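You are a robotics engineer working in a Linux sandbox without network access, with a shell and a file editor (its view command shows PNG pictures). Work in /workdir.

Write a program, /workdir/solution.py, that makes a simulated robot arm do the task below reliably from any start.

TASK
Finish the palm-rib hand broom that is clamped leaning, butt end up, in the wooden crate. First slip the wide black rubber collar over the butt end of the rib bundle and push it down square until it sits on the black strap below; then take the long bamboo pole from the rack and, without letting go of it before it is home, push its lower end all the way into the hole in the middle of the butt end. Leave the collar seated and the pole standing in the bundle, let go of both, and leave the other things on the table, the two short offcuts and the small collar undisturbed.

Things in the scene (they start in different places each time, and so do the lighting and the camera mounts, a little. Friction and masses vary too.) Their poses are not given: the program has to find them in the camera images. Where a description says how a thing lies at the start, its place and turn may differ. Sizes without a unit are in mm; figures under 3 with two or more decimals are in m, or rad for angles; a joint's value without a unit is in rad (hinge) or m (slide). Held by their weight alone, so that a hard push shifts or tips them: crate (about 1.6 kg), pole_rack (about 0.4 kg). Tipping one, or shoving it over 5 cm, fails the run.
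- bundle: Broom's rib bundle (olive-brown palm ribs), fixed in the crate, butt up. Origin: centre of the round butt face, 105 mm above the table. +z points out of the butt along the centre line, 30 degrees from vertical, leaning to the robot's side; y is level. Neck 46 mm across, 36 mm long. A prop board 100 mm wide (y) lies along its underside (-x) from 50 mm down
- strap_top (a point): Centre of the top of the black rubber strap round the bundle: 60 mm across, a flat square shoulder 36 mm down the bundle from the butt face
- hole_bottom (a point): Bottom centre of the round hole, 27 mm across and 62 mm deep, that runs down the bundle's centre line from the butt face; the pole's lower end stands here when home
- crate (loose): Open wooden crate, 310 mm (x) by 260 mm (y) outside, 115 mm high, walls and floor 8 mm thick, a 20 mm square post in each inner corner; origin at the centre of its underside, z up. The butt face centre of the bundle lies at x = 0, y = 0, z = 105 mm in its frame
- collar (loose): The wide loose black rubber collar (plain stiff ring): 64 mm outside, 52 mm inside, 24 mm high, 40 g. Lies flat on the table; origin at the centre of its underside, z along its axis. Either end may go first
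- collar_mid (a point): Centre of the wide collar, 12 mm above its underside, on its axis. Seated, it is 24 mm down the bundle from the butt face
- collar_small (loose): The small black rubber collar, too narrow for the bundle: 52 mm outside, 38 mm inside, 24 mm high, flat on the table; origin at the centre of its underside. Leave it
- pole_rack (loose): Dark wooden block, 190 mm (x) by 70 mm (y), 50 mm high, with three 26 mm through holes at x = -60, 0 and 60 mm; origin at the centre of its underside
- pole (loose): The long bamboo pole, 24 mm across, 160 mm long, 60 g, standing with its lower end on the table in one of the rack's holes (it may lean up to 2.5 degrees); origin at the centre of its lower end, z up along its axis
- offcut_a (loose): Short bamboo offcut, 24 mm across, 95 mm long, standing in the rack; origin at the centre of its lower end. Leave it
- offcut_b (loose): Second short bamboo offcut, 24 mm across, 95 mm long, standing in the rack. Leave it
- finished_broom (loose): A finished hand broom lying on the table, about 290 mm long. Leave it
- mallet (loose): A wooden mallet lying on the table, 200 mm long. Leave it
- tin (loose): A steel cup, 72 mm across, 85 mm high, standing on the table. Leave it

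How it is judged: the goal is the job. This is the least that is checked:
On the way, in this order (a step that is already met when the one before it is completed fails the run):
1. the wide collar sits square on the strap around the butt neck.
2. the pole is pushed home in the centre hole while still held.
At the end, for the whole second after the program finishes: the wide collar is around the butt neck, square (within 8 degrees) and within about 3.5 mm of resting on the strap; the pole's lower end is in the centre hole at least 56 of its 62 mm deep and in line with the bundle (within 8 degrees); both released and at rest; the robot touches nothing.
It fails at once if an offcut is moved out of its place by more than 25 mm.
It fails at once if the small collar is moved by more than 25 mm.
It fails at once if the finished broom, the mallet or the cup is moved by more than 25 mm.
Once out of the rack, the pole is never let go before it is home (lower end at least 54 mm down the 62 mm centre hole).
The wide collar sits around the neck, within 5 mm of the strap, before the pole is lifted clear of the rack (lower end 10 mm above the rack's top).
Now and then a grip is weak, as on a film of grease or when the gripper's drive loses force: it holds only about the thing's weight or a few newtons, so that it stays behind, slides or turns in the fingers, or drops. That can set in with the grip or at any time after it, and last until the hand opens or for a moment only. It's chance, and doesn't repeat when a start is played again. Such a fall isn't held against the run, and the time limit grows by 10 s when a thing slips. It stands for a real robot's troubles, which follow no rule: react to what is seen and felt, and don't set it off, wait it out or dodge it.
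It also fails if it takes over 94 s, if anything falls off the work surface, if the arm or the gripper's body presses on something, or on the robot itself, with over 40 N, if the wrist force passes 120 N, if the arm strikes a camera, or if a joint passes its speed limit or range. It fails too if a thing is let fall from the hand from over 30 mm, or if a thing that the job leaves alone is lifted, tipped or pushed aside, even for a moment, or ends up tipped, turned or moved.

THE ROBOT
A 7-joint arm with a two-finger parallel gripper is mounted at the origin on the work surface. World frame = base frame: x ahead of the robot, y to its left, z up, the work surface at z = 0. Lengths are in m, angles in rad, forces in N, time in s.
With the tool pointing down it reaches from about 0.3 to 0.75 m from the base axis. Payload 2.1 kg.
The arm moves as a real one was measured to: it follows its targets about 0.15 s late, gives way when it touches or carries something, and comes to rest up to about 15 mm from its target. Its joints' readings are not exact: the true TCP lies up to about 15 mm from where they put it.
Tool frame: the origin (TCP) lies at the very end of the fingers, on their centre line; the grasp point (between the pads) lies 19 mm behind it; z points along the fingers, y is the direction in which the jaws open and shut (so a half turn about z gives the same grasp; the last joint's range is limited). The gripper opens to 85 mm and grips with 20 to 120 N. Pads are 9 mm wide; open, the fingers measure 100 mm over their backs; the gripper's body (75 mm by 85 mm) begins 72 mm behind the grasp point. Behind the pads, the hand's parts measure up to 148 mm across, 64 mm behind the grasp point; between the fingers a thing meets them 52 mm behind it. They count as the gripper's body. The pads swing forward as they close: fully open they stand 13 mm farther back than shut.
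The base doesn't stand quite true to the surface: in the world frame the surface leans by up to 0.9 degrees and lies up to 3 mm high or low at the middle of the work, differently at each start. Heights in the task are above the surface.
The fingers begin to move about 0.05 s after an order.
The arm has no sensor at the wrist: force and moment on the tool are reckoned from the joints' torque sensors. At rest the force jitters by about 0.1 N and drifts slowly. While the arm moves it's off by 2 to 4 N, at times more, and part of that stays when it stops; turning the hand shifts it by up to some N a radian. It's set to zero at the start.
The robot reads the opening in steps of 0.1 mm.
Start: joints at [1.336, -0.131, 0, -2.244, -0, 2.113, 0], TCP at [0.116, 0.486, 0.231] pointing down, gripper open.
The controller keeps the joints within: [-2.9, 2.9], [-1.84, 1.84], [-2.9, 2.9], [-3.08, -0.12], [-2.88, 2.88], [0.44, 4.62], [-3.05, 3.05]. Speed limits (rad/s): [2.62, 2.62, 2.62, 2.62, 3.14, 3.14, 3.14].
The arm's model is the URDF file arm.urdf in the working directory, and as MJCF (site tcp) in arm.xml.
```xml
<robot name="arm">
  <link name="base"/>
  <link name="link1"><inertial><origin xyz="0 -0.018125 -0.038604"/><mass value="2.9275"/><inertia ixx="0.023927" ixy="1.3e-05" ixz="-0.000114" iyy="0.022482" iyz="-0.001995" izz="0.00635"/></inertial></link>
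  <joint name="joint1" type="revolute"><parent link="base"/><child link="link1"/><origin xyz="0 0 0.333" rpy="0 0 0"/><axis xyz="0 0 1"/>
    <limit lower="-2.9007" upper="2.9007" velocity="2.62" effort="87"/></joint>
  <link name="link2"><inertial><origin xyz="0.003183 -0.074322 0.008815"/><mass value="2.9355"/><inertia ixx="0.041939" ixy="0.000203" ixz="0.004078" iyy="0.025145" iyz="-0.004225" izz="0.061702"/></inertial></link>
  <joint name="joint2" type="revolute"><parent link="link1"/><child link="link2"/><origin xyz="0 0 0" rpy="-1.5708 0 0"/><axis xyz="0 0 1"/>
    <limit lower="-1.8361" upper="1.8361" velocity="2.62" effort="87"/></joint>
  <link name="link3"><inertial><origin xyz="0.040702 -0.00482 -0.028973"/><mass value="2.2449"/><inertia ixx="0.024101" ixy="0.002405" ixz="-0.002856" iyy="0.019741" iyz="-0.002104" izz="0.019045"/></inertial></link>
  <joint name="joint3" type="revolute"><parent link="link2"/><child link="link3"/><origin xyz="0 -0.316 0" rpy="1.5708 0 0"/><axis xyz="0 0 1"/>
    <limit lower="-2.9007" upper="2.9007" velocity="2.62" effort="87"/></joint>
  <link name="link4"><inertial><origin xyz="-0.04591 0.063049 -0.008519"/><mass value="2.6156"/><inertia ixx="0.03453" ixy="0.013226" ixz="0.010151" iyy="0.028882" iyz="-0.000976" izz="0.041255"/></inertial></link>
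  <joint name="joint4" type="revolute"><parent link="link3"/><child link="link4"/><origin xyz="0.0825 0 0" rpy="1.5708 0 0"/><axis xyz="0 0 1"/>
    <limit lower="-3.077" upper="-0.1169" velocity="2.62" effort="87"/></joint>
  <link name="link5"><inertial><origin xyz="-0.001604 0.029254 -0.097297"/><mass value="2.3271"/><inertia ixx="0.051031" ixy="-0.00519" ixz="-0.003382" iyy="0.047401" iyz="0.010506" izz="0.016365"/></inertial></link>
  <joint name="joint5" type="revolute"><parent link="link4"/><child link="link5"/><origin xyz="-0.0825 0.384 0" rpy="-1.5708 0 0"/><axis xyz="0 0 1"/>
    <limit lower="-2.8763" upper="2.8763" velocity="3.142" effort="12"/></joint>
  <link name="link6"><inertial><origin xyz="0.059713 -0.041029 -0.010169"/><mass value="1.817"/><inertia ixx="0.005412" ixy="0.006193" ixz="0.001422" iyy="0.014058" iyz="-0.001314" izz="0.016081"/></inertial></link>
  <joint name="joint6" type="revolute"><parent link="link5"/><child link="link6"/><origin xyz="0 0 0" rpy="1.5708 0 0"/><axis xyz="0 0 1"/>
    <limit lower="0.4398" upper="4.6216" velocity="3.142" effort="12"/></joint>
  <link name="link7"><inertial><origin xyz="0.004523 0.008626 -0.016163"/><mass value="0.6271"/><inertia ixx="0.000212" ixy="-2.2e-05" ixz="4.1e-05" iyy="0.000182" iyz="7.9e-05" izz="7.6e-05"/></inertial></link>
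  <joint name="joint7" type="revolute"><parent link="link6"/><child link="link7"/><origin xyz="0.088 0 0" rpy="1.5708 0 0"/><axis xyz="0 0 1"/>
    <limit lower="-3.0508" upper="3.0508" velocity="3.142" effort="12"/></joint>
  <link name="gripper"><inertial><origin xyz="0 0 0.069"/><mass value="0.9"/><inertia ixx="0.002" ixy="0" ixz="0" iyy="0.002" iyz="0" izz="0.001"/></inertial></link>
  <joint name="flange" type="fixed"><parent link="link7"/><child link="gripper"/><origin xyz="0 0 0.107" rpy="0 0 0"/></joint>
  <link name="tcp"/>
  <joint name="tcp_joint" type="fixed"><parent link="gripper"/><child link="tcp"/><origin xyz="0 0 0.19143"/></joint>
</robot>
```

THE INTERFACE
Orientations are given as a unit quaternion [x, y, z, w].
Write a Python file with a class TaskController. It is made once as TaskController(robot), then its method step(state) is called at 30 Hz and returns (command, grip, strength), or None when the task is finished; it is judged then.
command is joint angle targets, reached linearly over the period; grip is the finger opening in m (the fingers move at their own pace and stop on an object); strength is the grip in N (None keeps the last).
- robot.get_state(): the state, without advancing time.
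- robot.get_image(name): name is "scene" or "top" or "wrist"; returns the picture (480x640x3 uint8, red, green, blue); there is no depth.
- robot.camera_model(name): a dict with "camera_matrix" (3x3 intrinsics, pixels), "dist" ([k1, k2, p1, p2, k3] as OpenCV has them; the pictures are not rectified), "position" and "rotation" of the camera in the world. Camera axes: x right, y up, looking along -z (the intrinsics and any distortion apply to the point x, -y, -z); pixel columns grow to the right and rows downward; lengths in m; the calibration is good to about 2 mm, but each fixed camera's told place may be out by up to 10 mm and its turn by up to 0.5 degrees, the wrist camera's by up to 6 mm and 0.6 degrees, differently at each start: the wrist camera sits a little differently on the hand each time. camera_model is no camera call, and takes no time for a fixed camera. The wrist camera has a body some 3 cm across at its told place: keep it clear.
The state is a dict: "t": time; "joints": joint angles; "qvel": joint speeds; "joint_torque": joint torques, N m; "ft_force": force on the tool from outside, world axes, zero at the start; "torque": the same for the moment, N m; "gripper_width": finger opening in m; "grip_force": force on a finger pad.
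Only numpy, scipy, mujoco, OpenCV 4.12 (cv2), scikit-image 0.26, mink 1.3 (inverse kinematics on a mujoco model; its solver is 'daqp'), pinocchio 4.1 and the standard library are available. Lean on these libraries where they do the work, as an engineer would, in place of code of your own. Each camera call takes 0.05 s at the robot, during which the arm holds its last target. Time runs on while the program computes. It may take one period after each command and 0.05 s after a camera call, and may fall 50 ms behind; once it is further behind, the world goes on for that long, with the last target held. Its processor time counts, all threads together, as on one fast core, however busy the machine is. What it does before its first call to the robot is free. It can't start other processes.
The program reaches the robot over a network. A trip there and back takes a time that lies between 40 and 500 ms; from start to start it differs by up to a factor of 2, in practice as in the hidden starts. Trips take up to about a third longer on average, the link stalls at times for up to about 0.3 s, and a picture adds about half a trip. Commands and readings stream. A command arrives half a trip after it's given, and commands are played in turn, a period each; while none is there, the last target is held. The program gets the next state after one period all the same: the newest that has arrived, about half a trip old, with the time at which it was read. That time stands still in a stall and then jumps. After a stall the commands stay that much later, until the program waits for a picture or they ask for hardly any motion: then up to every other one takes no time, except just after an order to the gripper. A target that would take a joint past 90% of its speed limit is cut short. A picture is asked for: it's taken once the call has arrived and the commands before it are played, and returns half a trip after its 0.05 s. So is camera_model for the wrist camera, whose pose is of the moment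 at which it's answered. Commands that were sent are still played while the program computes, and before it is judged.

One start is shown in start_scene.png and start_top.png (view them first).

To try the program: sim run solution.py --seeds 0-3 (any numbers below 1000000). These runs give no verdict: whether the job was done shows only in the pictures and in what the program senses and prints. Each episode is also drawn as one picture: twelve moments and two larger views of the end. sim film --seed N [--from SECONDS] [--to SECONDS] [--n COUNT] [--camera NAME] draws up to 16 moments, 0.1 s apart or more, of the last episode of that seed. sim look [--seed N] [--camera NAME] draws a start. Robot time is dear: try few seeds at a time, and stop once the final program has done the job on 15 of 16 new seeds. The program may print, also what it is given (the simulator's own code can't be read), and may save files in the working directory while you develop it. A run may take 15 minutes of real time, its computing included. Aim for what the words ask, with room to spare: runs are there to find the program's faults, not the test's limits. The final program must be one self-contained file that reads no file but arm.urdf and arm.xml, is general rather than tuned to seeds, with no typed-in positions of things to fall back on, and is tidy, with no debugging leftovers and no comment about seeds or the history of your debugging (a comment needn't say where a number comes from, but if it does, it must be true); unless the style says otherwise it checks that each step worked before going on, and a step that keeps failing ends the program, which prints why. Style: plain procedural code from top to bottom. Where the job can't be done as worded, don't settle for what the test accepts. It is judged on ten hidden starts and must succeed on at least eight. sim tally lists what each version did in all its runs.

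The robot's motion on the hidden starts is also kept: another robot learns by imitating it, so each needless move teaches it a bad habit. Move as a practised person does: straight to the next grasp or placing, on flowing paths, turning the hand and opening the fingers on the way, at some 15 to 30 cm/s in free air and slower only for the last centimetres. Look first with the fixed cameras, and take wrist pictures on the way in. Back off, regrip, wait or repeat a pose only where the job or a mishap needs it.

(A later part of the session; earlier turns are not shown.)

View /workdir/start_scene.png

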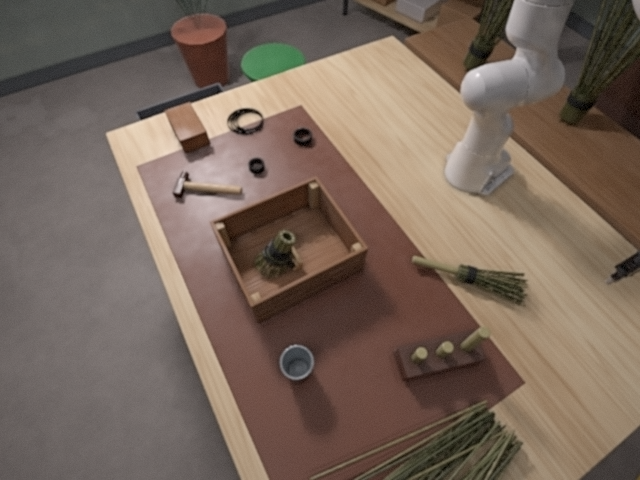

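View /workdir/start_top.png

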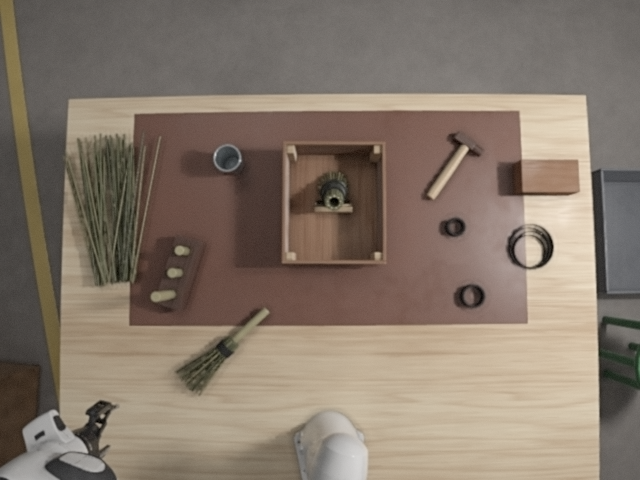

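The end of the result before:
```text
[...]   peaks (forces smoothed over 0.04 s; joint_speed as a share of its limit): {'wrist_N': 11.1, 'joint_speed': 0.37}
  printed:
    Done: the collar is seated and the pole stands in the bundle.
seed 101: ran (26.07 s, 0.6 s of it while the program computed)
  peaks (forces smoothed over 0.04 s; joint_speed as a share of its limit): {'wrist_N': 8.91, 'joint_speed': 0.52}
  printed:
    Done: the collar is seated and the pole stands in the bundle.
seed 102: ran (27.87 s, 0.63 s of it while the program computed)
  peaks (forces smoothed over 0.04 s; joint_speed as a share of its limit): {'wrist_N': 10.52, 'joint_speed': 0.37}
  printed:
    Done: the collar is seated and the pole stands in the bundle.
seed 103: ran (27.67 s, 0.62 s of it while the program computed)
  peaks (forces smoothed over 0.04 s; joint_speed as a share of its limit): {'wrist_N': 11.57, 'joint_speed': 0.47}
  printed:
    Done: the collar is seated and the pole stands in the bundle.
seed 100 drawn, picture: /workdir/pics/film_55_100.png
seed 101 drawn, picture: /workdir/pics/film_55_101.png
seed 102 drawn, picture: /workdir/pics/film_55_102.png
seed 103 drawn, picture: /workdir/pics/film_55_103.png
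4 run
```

```bash
cd /workdir && cat > ends.py <<'EOF'
import cv2,numpy as np,sys,glob,os
R=[]
for s in sys.argv[1:]:
    im=cv2.imread(max(glob.glob(f'pics/film_*_{s}.png'),key=os.path.getmtime))
    up=lambda a:cv2.resize(a,(600,450),interpolation=cv2.INTER_CUBIC)[:,100:520]
    R.append(np.hstack([up(im[:225,:300]),up(im[450:675,900:]),im[675:]]))
cv2.imwrite('m.png',np.vstack(R))
EOF
python3 ends.py 100 101 102 103
```

View /workdir/m.png

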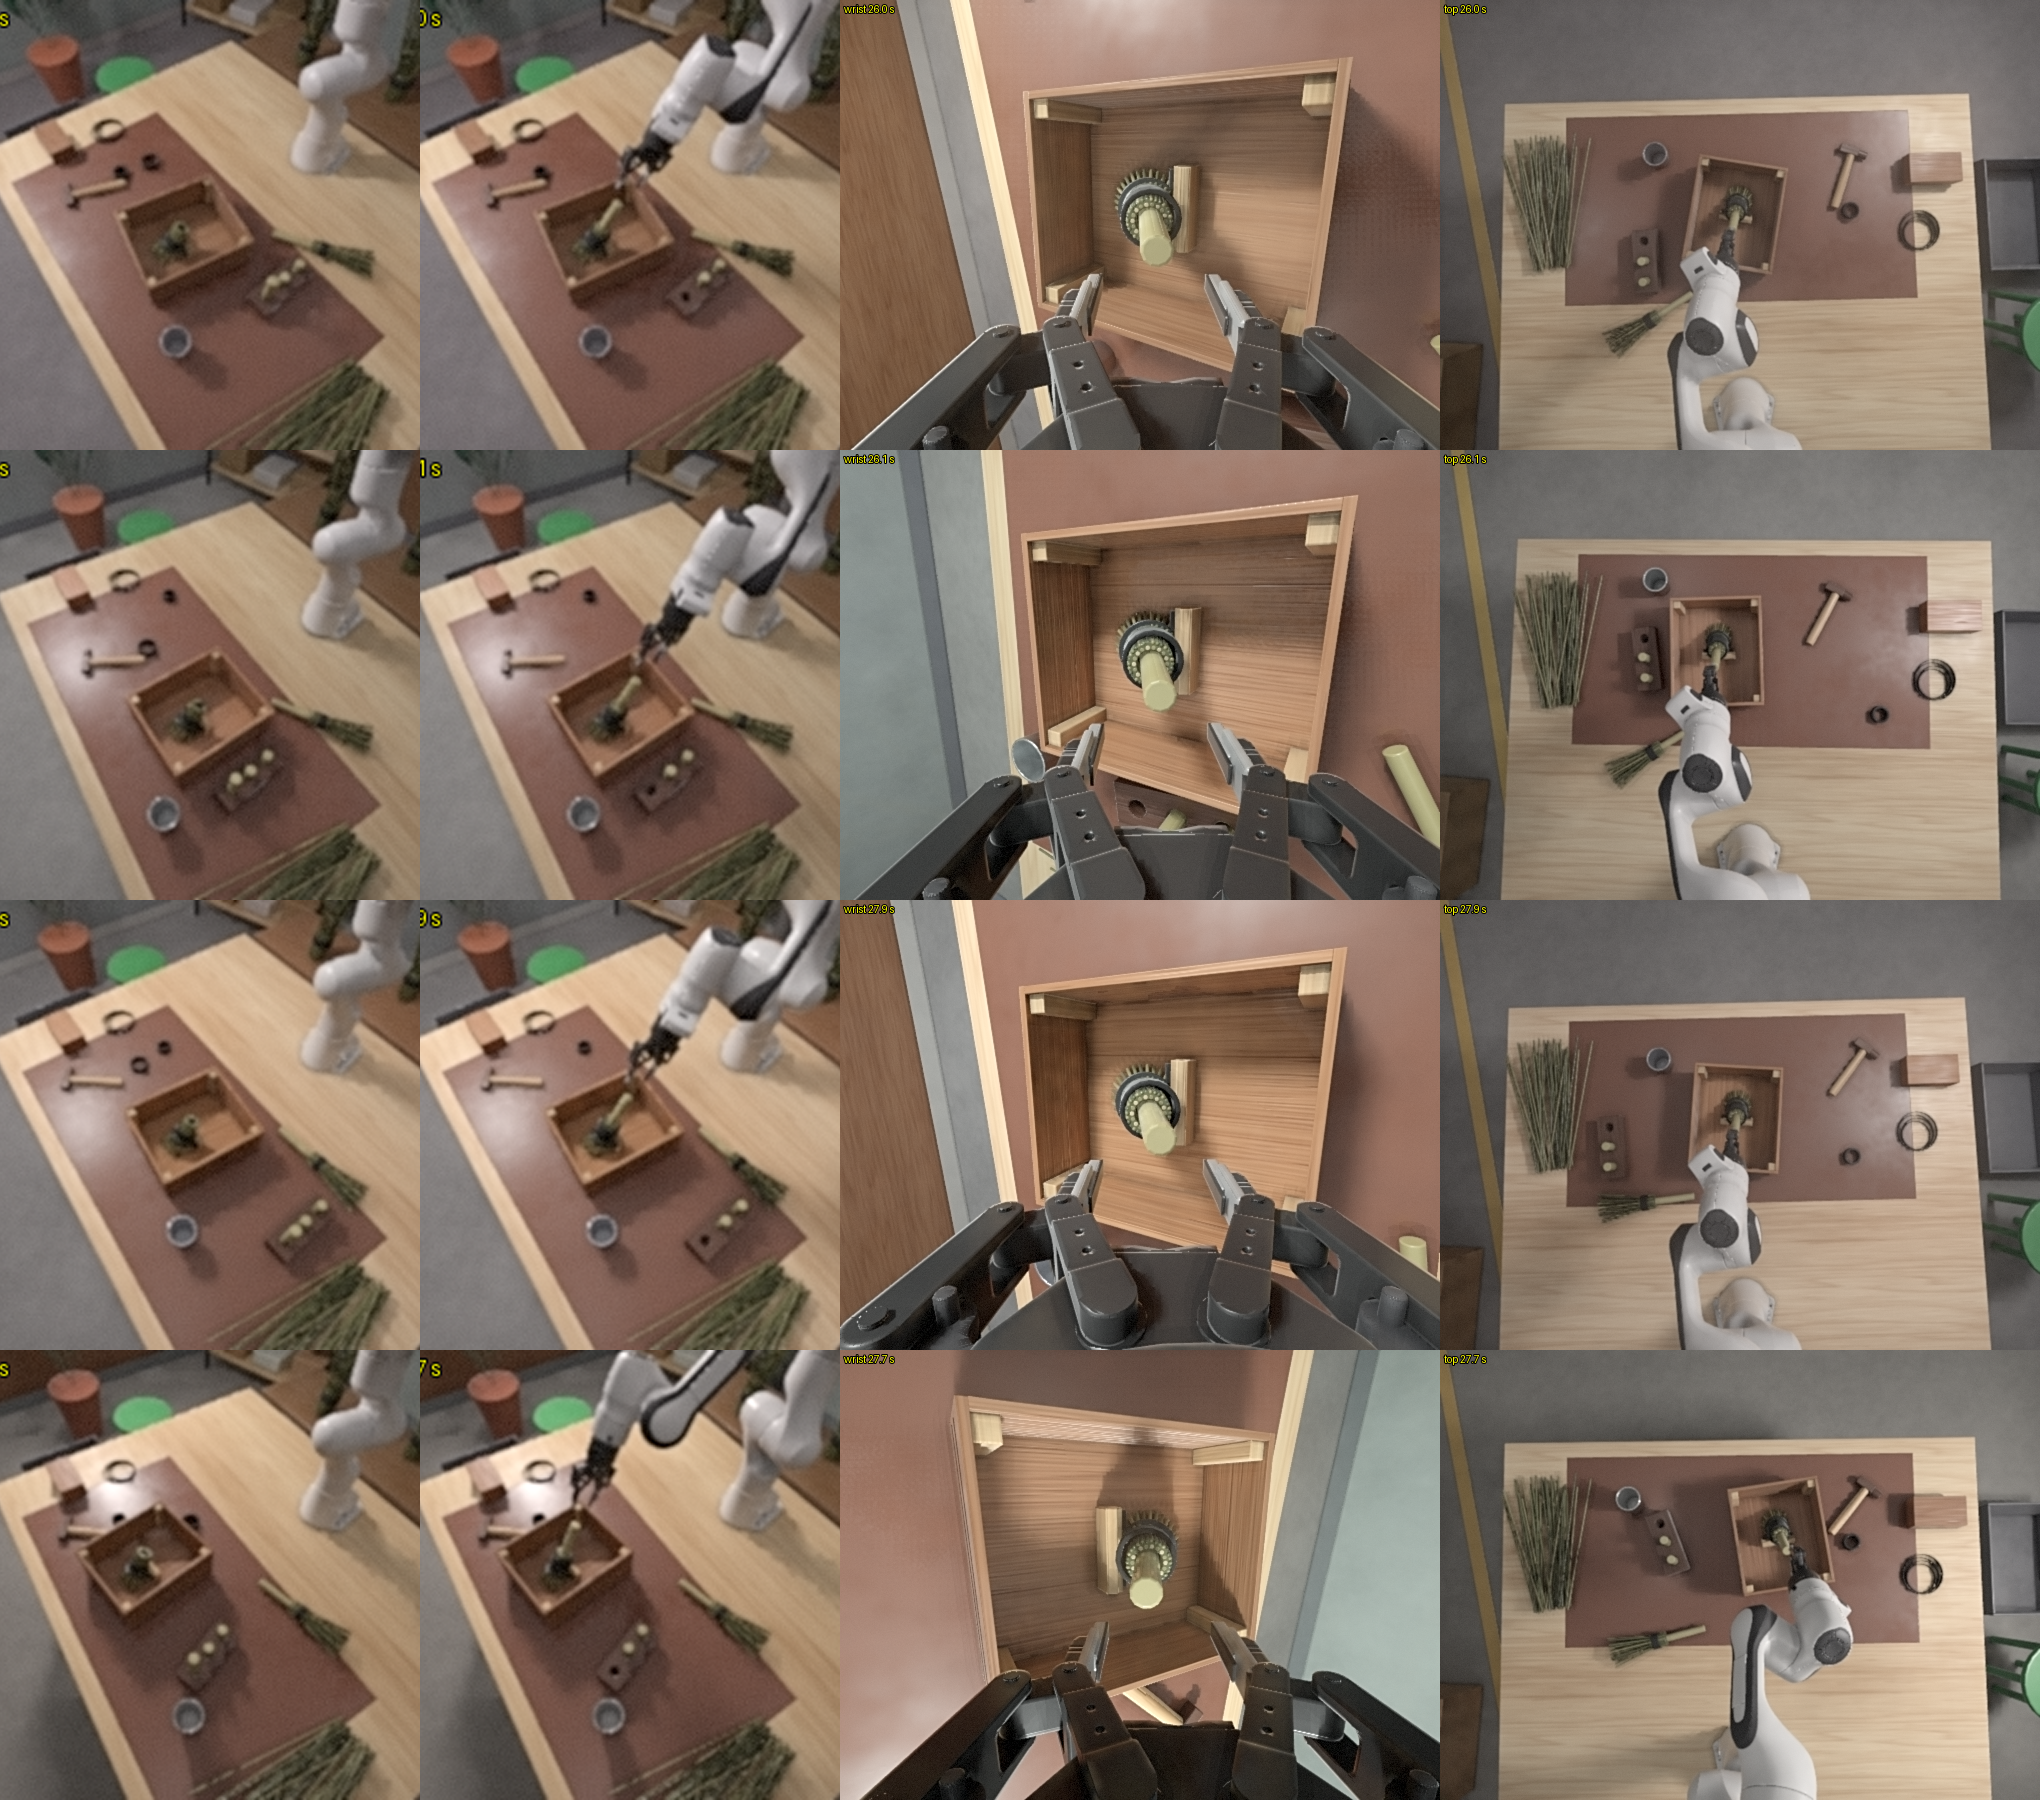

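```bash
cd /workdir && sim run solution.py --seeds 104-107 | grep -v -E "drawn|printed" | sed 's/peaks ([^)]*)//'; sed -i 's/up(im\[450:675,900:\]),/up(cv2.multiply(cv2.absdiff(im[:225,:300],im[450:675,900:]),(4,4,4,0))),/' ends.py; python3 ends.py 104 105 106 107
```

View /workdir/m.png

```text
seed 104: ran (27.97 s, 0.59 s of it while the program computed)
  : {'wrist_N': 9.65, 'joint_speed': 0.33}
    Done: the collar is seated and the pole stands in the bundle.
seed 105: ran (27.67 s, 0.59 s of it while the program computed)
  : {'wrist_N': 12.02, 'joint_speed': 0.27}
    Done: the collar is seated and the pole stands in the bundle.
seed 106: ran (27.39 s, 0.69 s of it while the program computed)
  : {'wrist_N': 9.87, 'joint_speed': 0.48}
    Done: the collar is seated and the pole stands in the bundle.
seed 107: ran (26.76 s, 0.69 s of it while the program computed)
  : {'wrist_N': 13.14, 'joint_speed': 0.48}
    Done: the collar is seated and the pole stands in the bundle.
4 run
```

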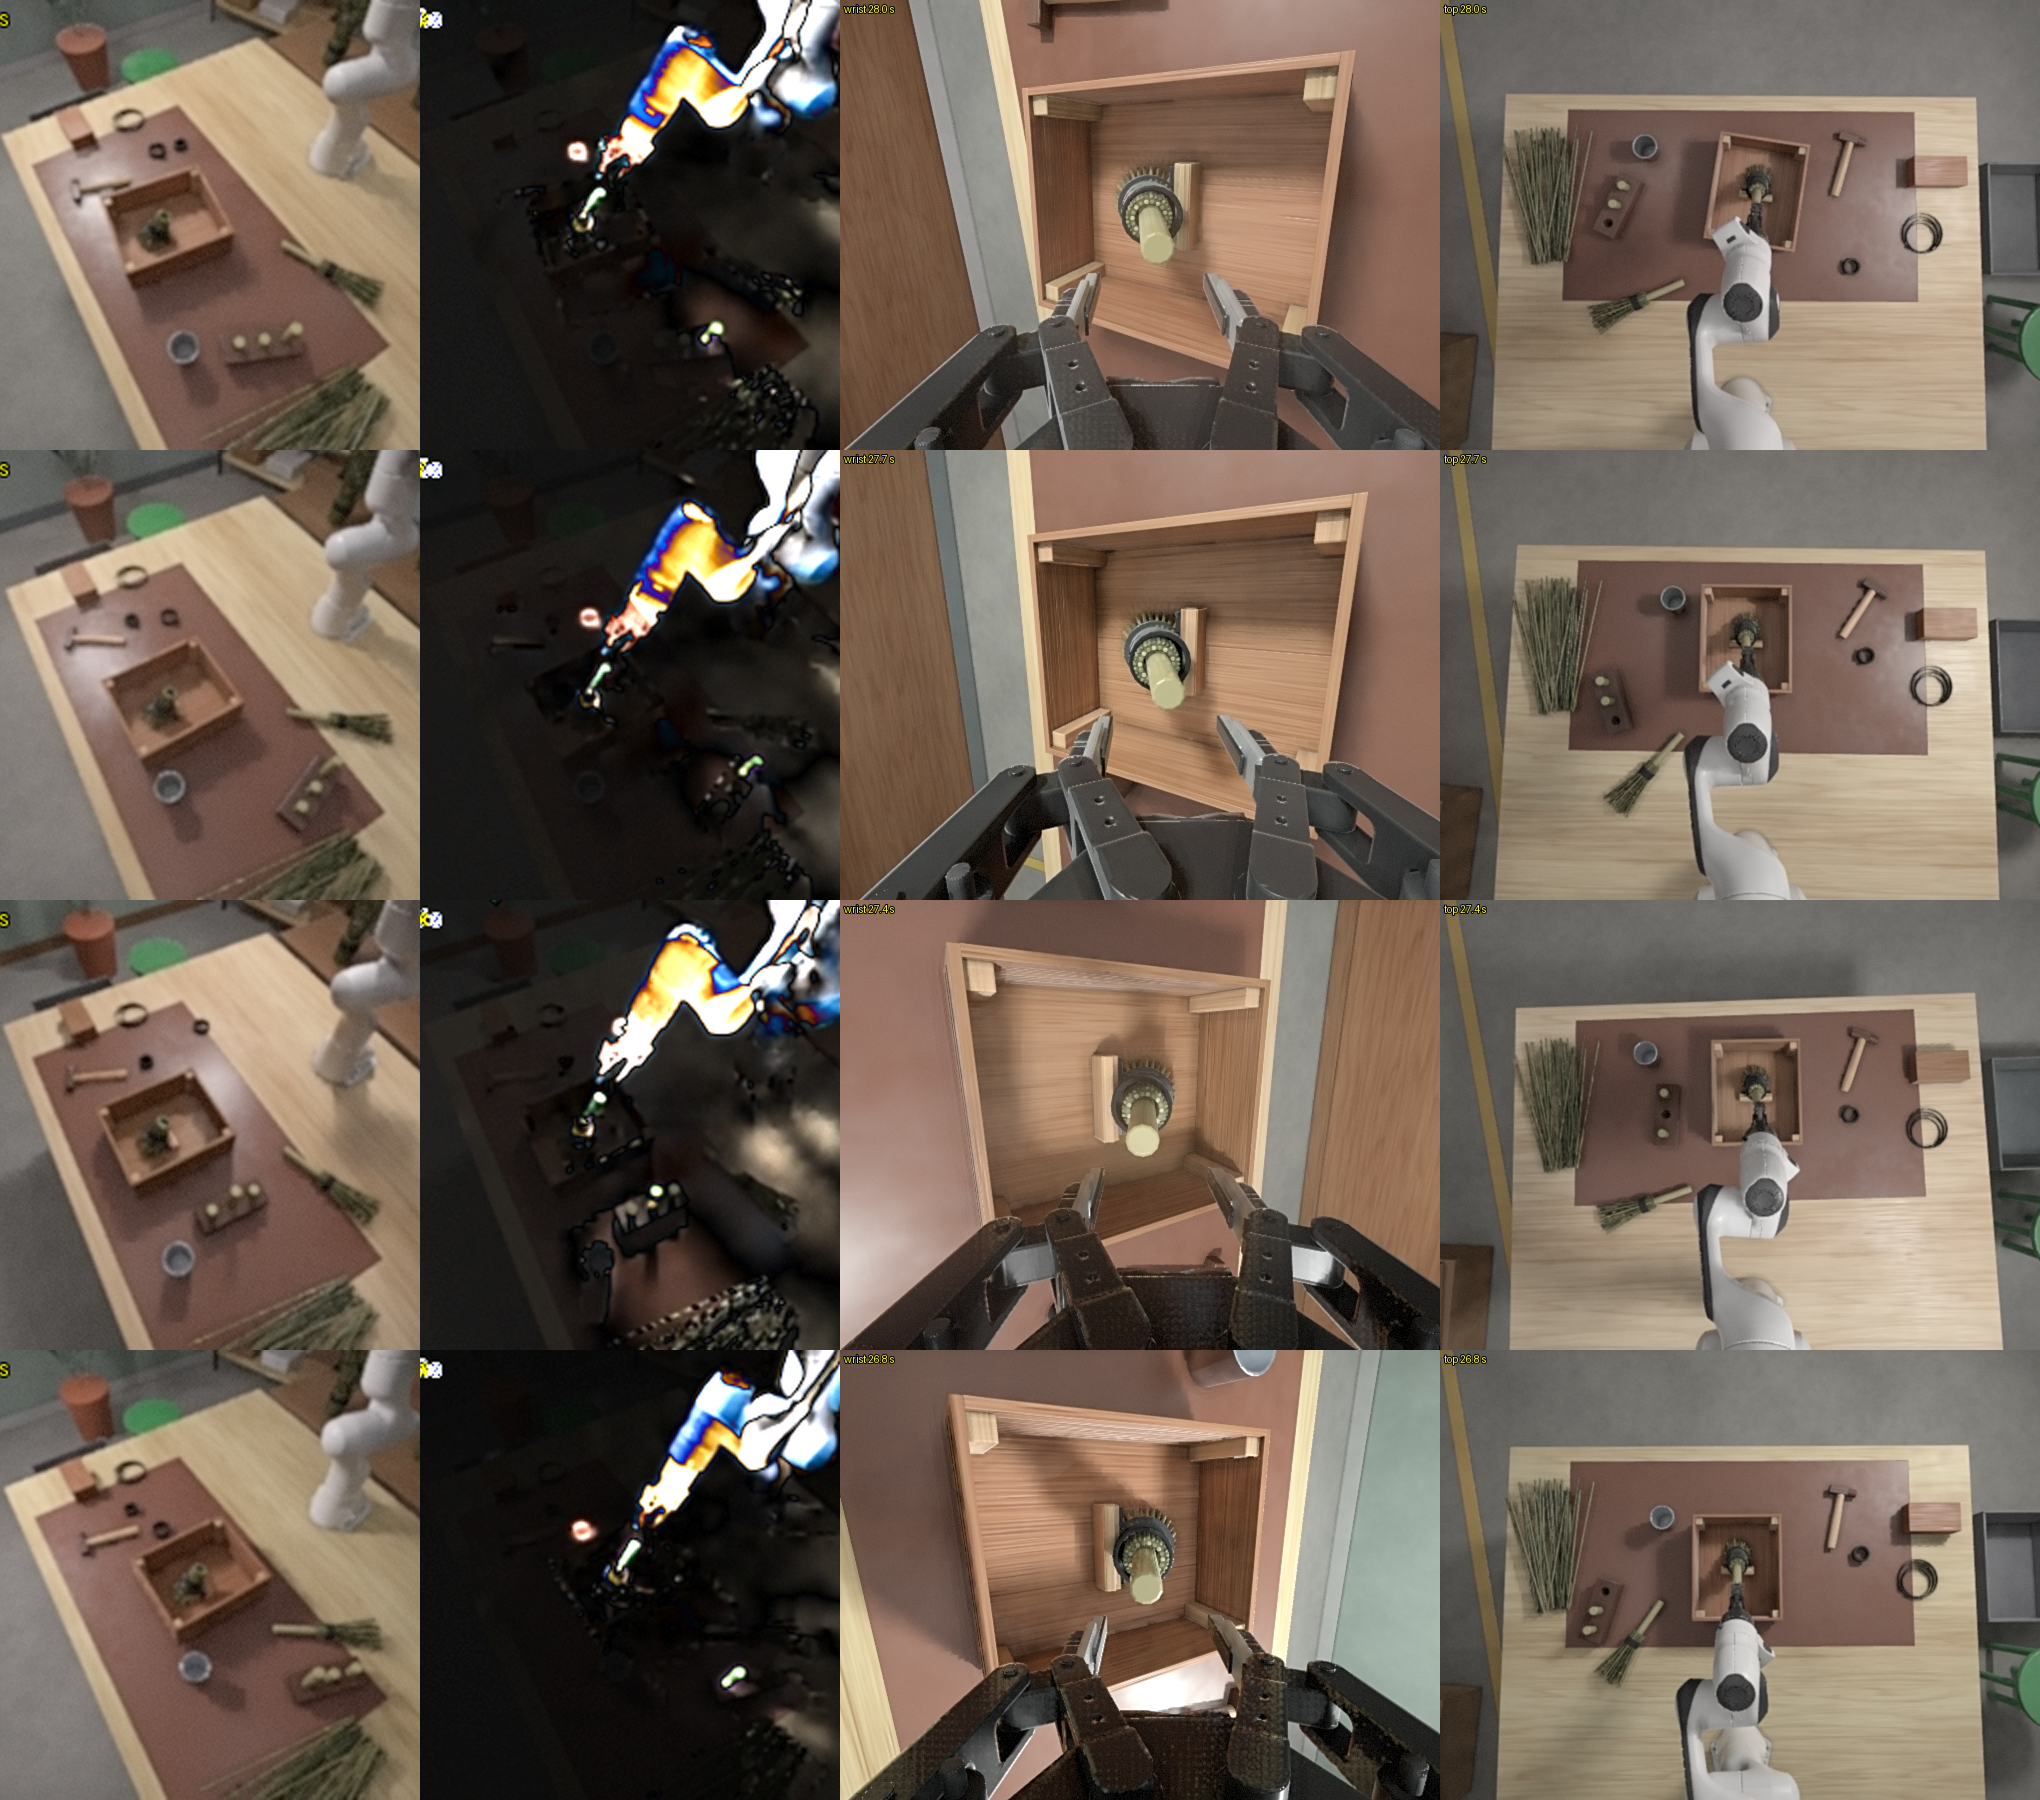

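```bash
cd /workdir && sim run solution.py --seeds 108-111 | grep -v -E "drawn|printed" | sed 's/peaks ([^)]*)//'; python3 ends.py 108 109 110 111
```

View /workdir/m.png

```text
seed 108: ran (27.57 s, 0.62 s of it while the program computed)
  : {'wrist_N': 8.65, 'joint_speed': 0.48}
    Done: the collar is seated and the pole stands in the bundle.
seed 109: ran (28.95 s, 0.62 s of it while the program computed)
  : {'wrist_N': 11.81, 'joint_speed': 0.38}
    Done: the collar is seated and the pole stands in the bundle.
seed 110: ran (26.75 s, 0.6 s of it while the program computed)
  : {'wrist_N': 10.31, 'joint_speed': 0.41}
    Done: the collar is seated and the pole stands in the bundle.
seed 111: ran (27.22 s, 0.6 s of it while the program computed)
  : {'wrist_N': 9.01, 'joint_speed': 0.48}
    Done: the collar is seated and the pole stands in the bundle.
4 run
```

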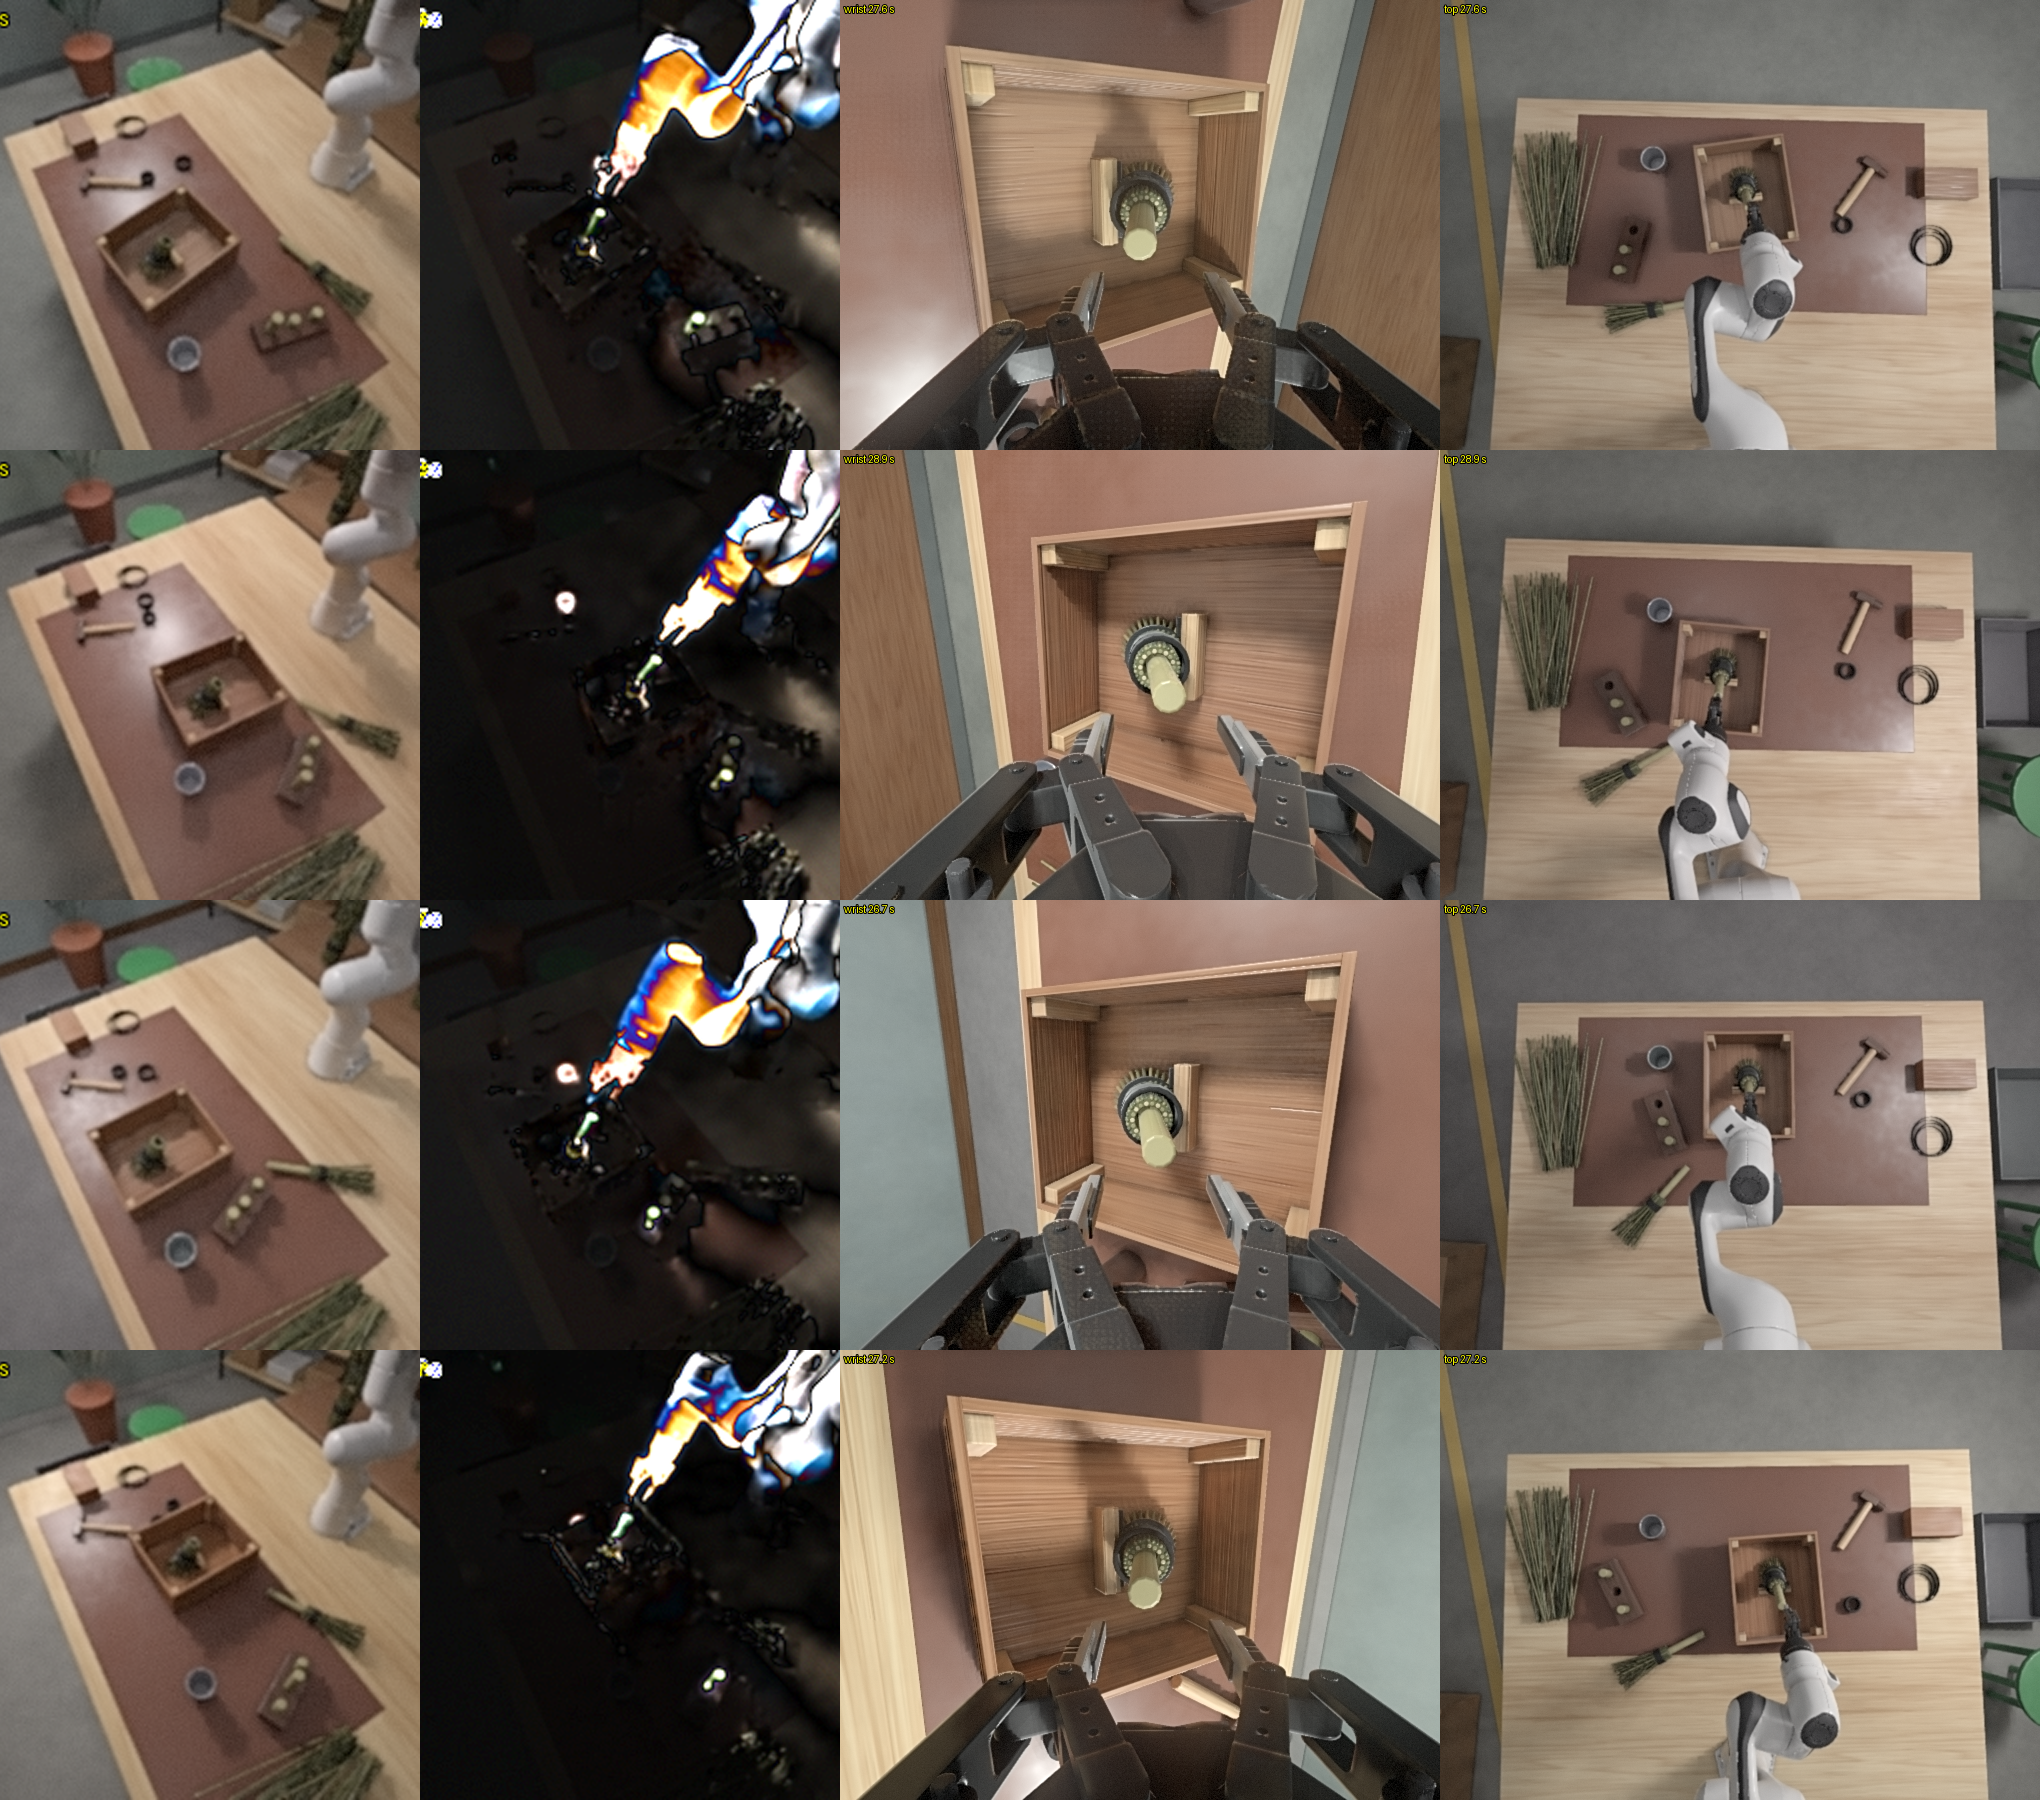

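```bash
cd /workdir && sim run solution.py --seeds 112-115 | grep -v -E "drawn|printed" | sed 's/peaks ([^)]*)//'; python3 ends.py 112 113 114 115; md5sum solution.py; sim tally | tail -25
```

View /workdir/m.png

```text
seed 112: ran (27.06 s, 0.59 s of it while the program computed)
  : {'wrist_N': 10.81, 'joint_speed': 0.41}
    Done: the collar is seated and the pole stands in the bundle.
seed 113: ran (28.47 s, 0.58 s of it while the program computed)
  : {'wrist_N': 9.86, 'joint_speed': 0.47}
    Done: the collar is seated and the pole stands in the bundle.
seed 114: ran (29.58 s, 0.62 s of it while the program computed)
  : {'wrist_N': 8.52, 'joint_speed': 0.45}
    No firm hold on the collar; taking it again.
    Done: the collar is seated and the pole stands in the bundle.
seed 115: ran (28.39 s, 0.6 s of it while the program computed)
  : {'wrist_N': 13.0, 'joint_speed': 0.48}
    Done: the collar is seated and the pole stands in the bundle.
4 run
5bbb32b439aa4c83744eacf9e3f2cb20  solution.py
versions 1-13: 40 runs
version 14, dev.py: 1 runs, on seeds 11; peak wrist force 12 N, highest fall 0 mm, largest shift of a thing to be left alone 0 mm
version 15, dev.py: 1 runs, on seeds 7; peak wrist force 11 N, highest fall 1 mm, largest shift of a thing to be left alone 0 mm
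version 16, dev.py: 1 runs, on seeds 10; peak wrist force 9 N, highest fall 133 mm, largest shift of a thing to be left alone 0 mm
version 17, dev.py: 1 runs, on seeds 11; peak wrist force 11 N, highest fall 113 mm, largest shift of a thing to be left alone 0 mm
version 18, dev.py: 1 runs, on seeds 7; peak wrist force 8 N, highest fall 81 mm, largest shift of a thing to be left alone 0 mm
version 19, dev.py: 1 runs, on seeds 10; peak wrist force 12 N, highest fall 132 mm, largest shift of a thing to be left alone 0 mm
version 20, dev.py: 1 runs, on seeds 11; peak wrist force 11 N, highest fall 114 mm, largest shift of a thing to be left alone 0 mm
version 21, dev.py: 1 runs, on seeds 7; peak wrist force 8 N, highest fall 69 mm, largest shift of a thing to be left alone 0 mm
version 22, dev.py: 1 runs, on seeds 10; peak wrist force 12 N, highest fall 141 mm, largest shift of a thing to be left alone 0 mm
version 23, dev.py: 1 runs, on seeds 11; peak wrist force 12 N, highest fall 138 mm, largest shift of a thing to be left alone 0 mm
version 24, dev.py: 1 runs, on seeds 7; peak wrist force 8 N, highest fall 69 mm, largest shift of a thing to be left alone 0 mm
version 25, solution.py as it stands: 16 runs, on seeds 100-115; peak wrist force 13 N, highest fall 1 mm, largest shift of a thing to be left alone 1 mm
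```

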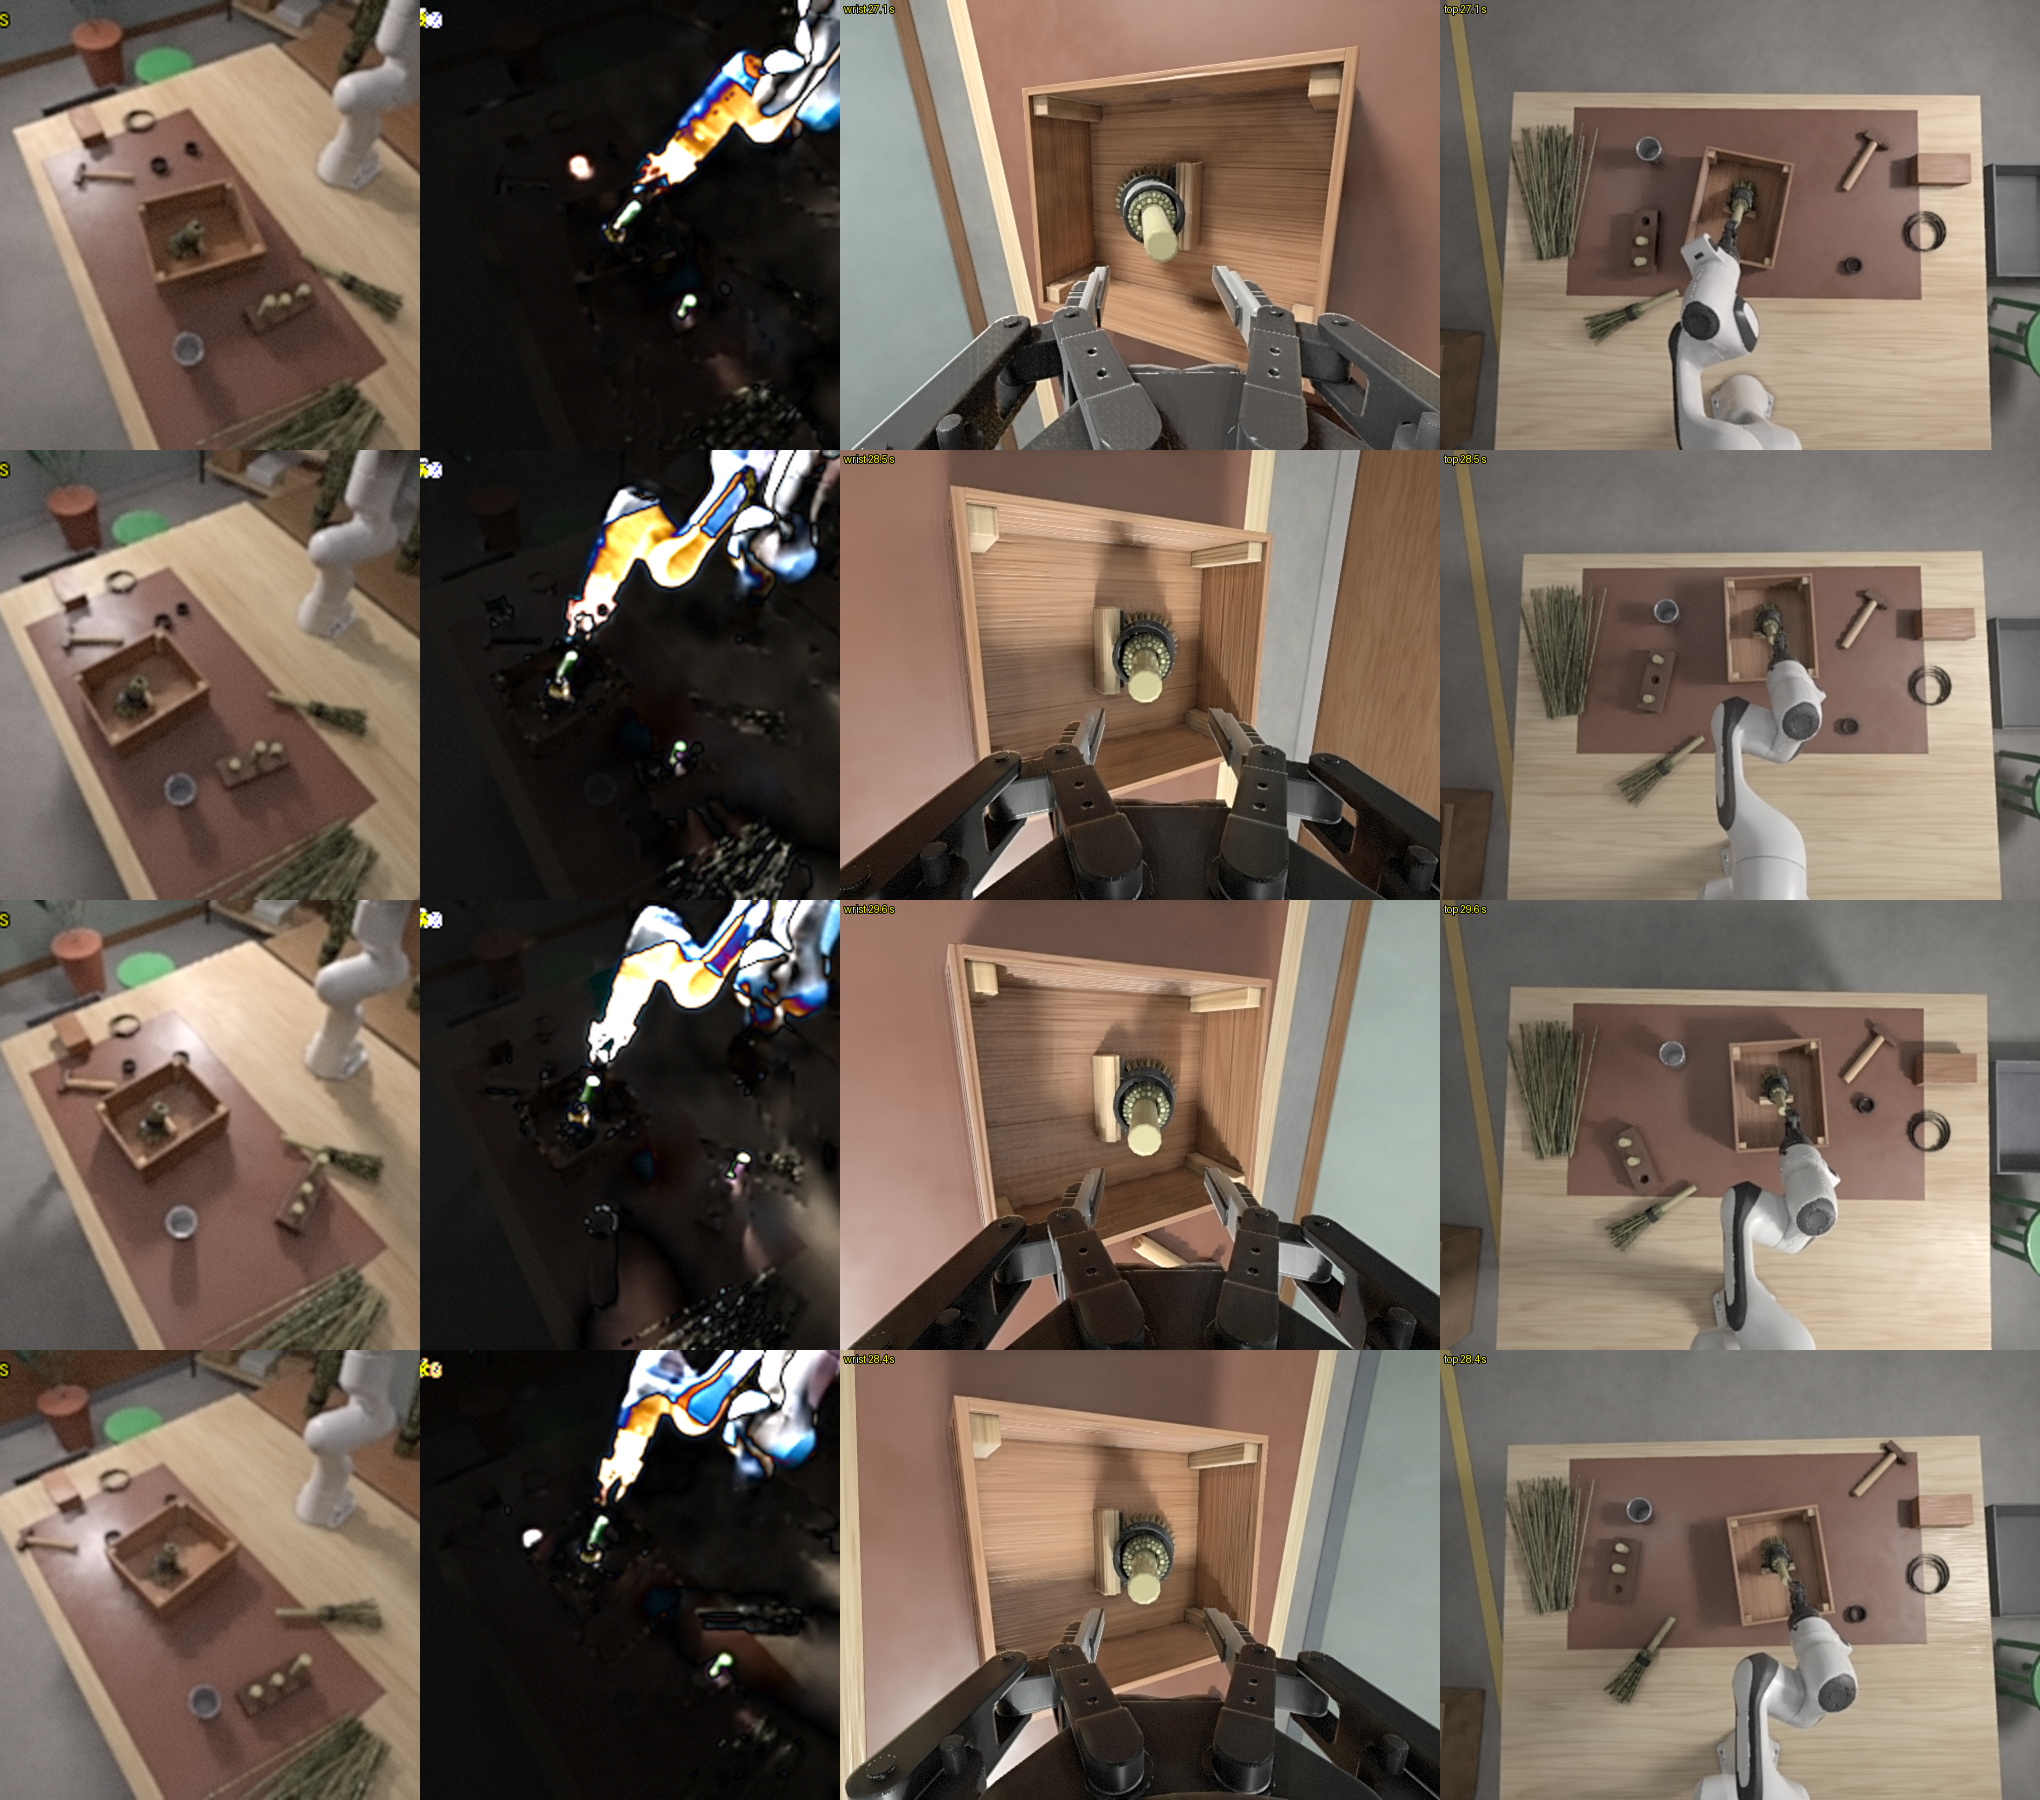

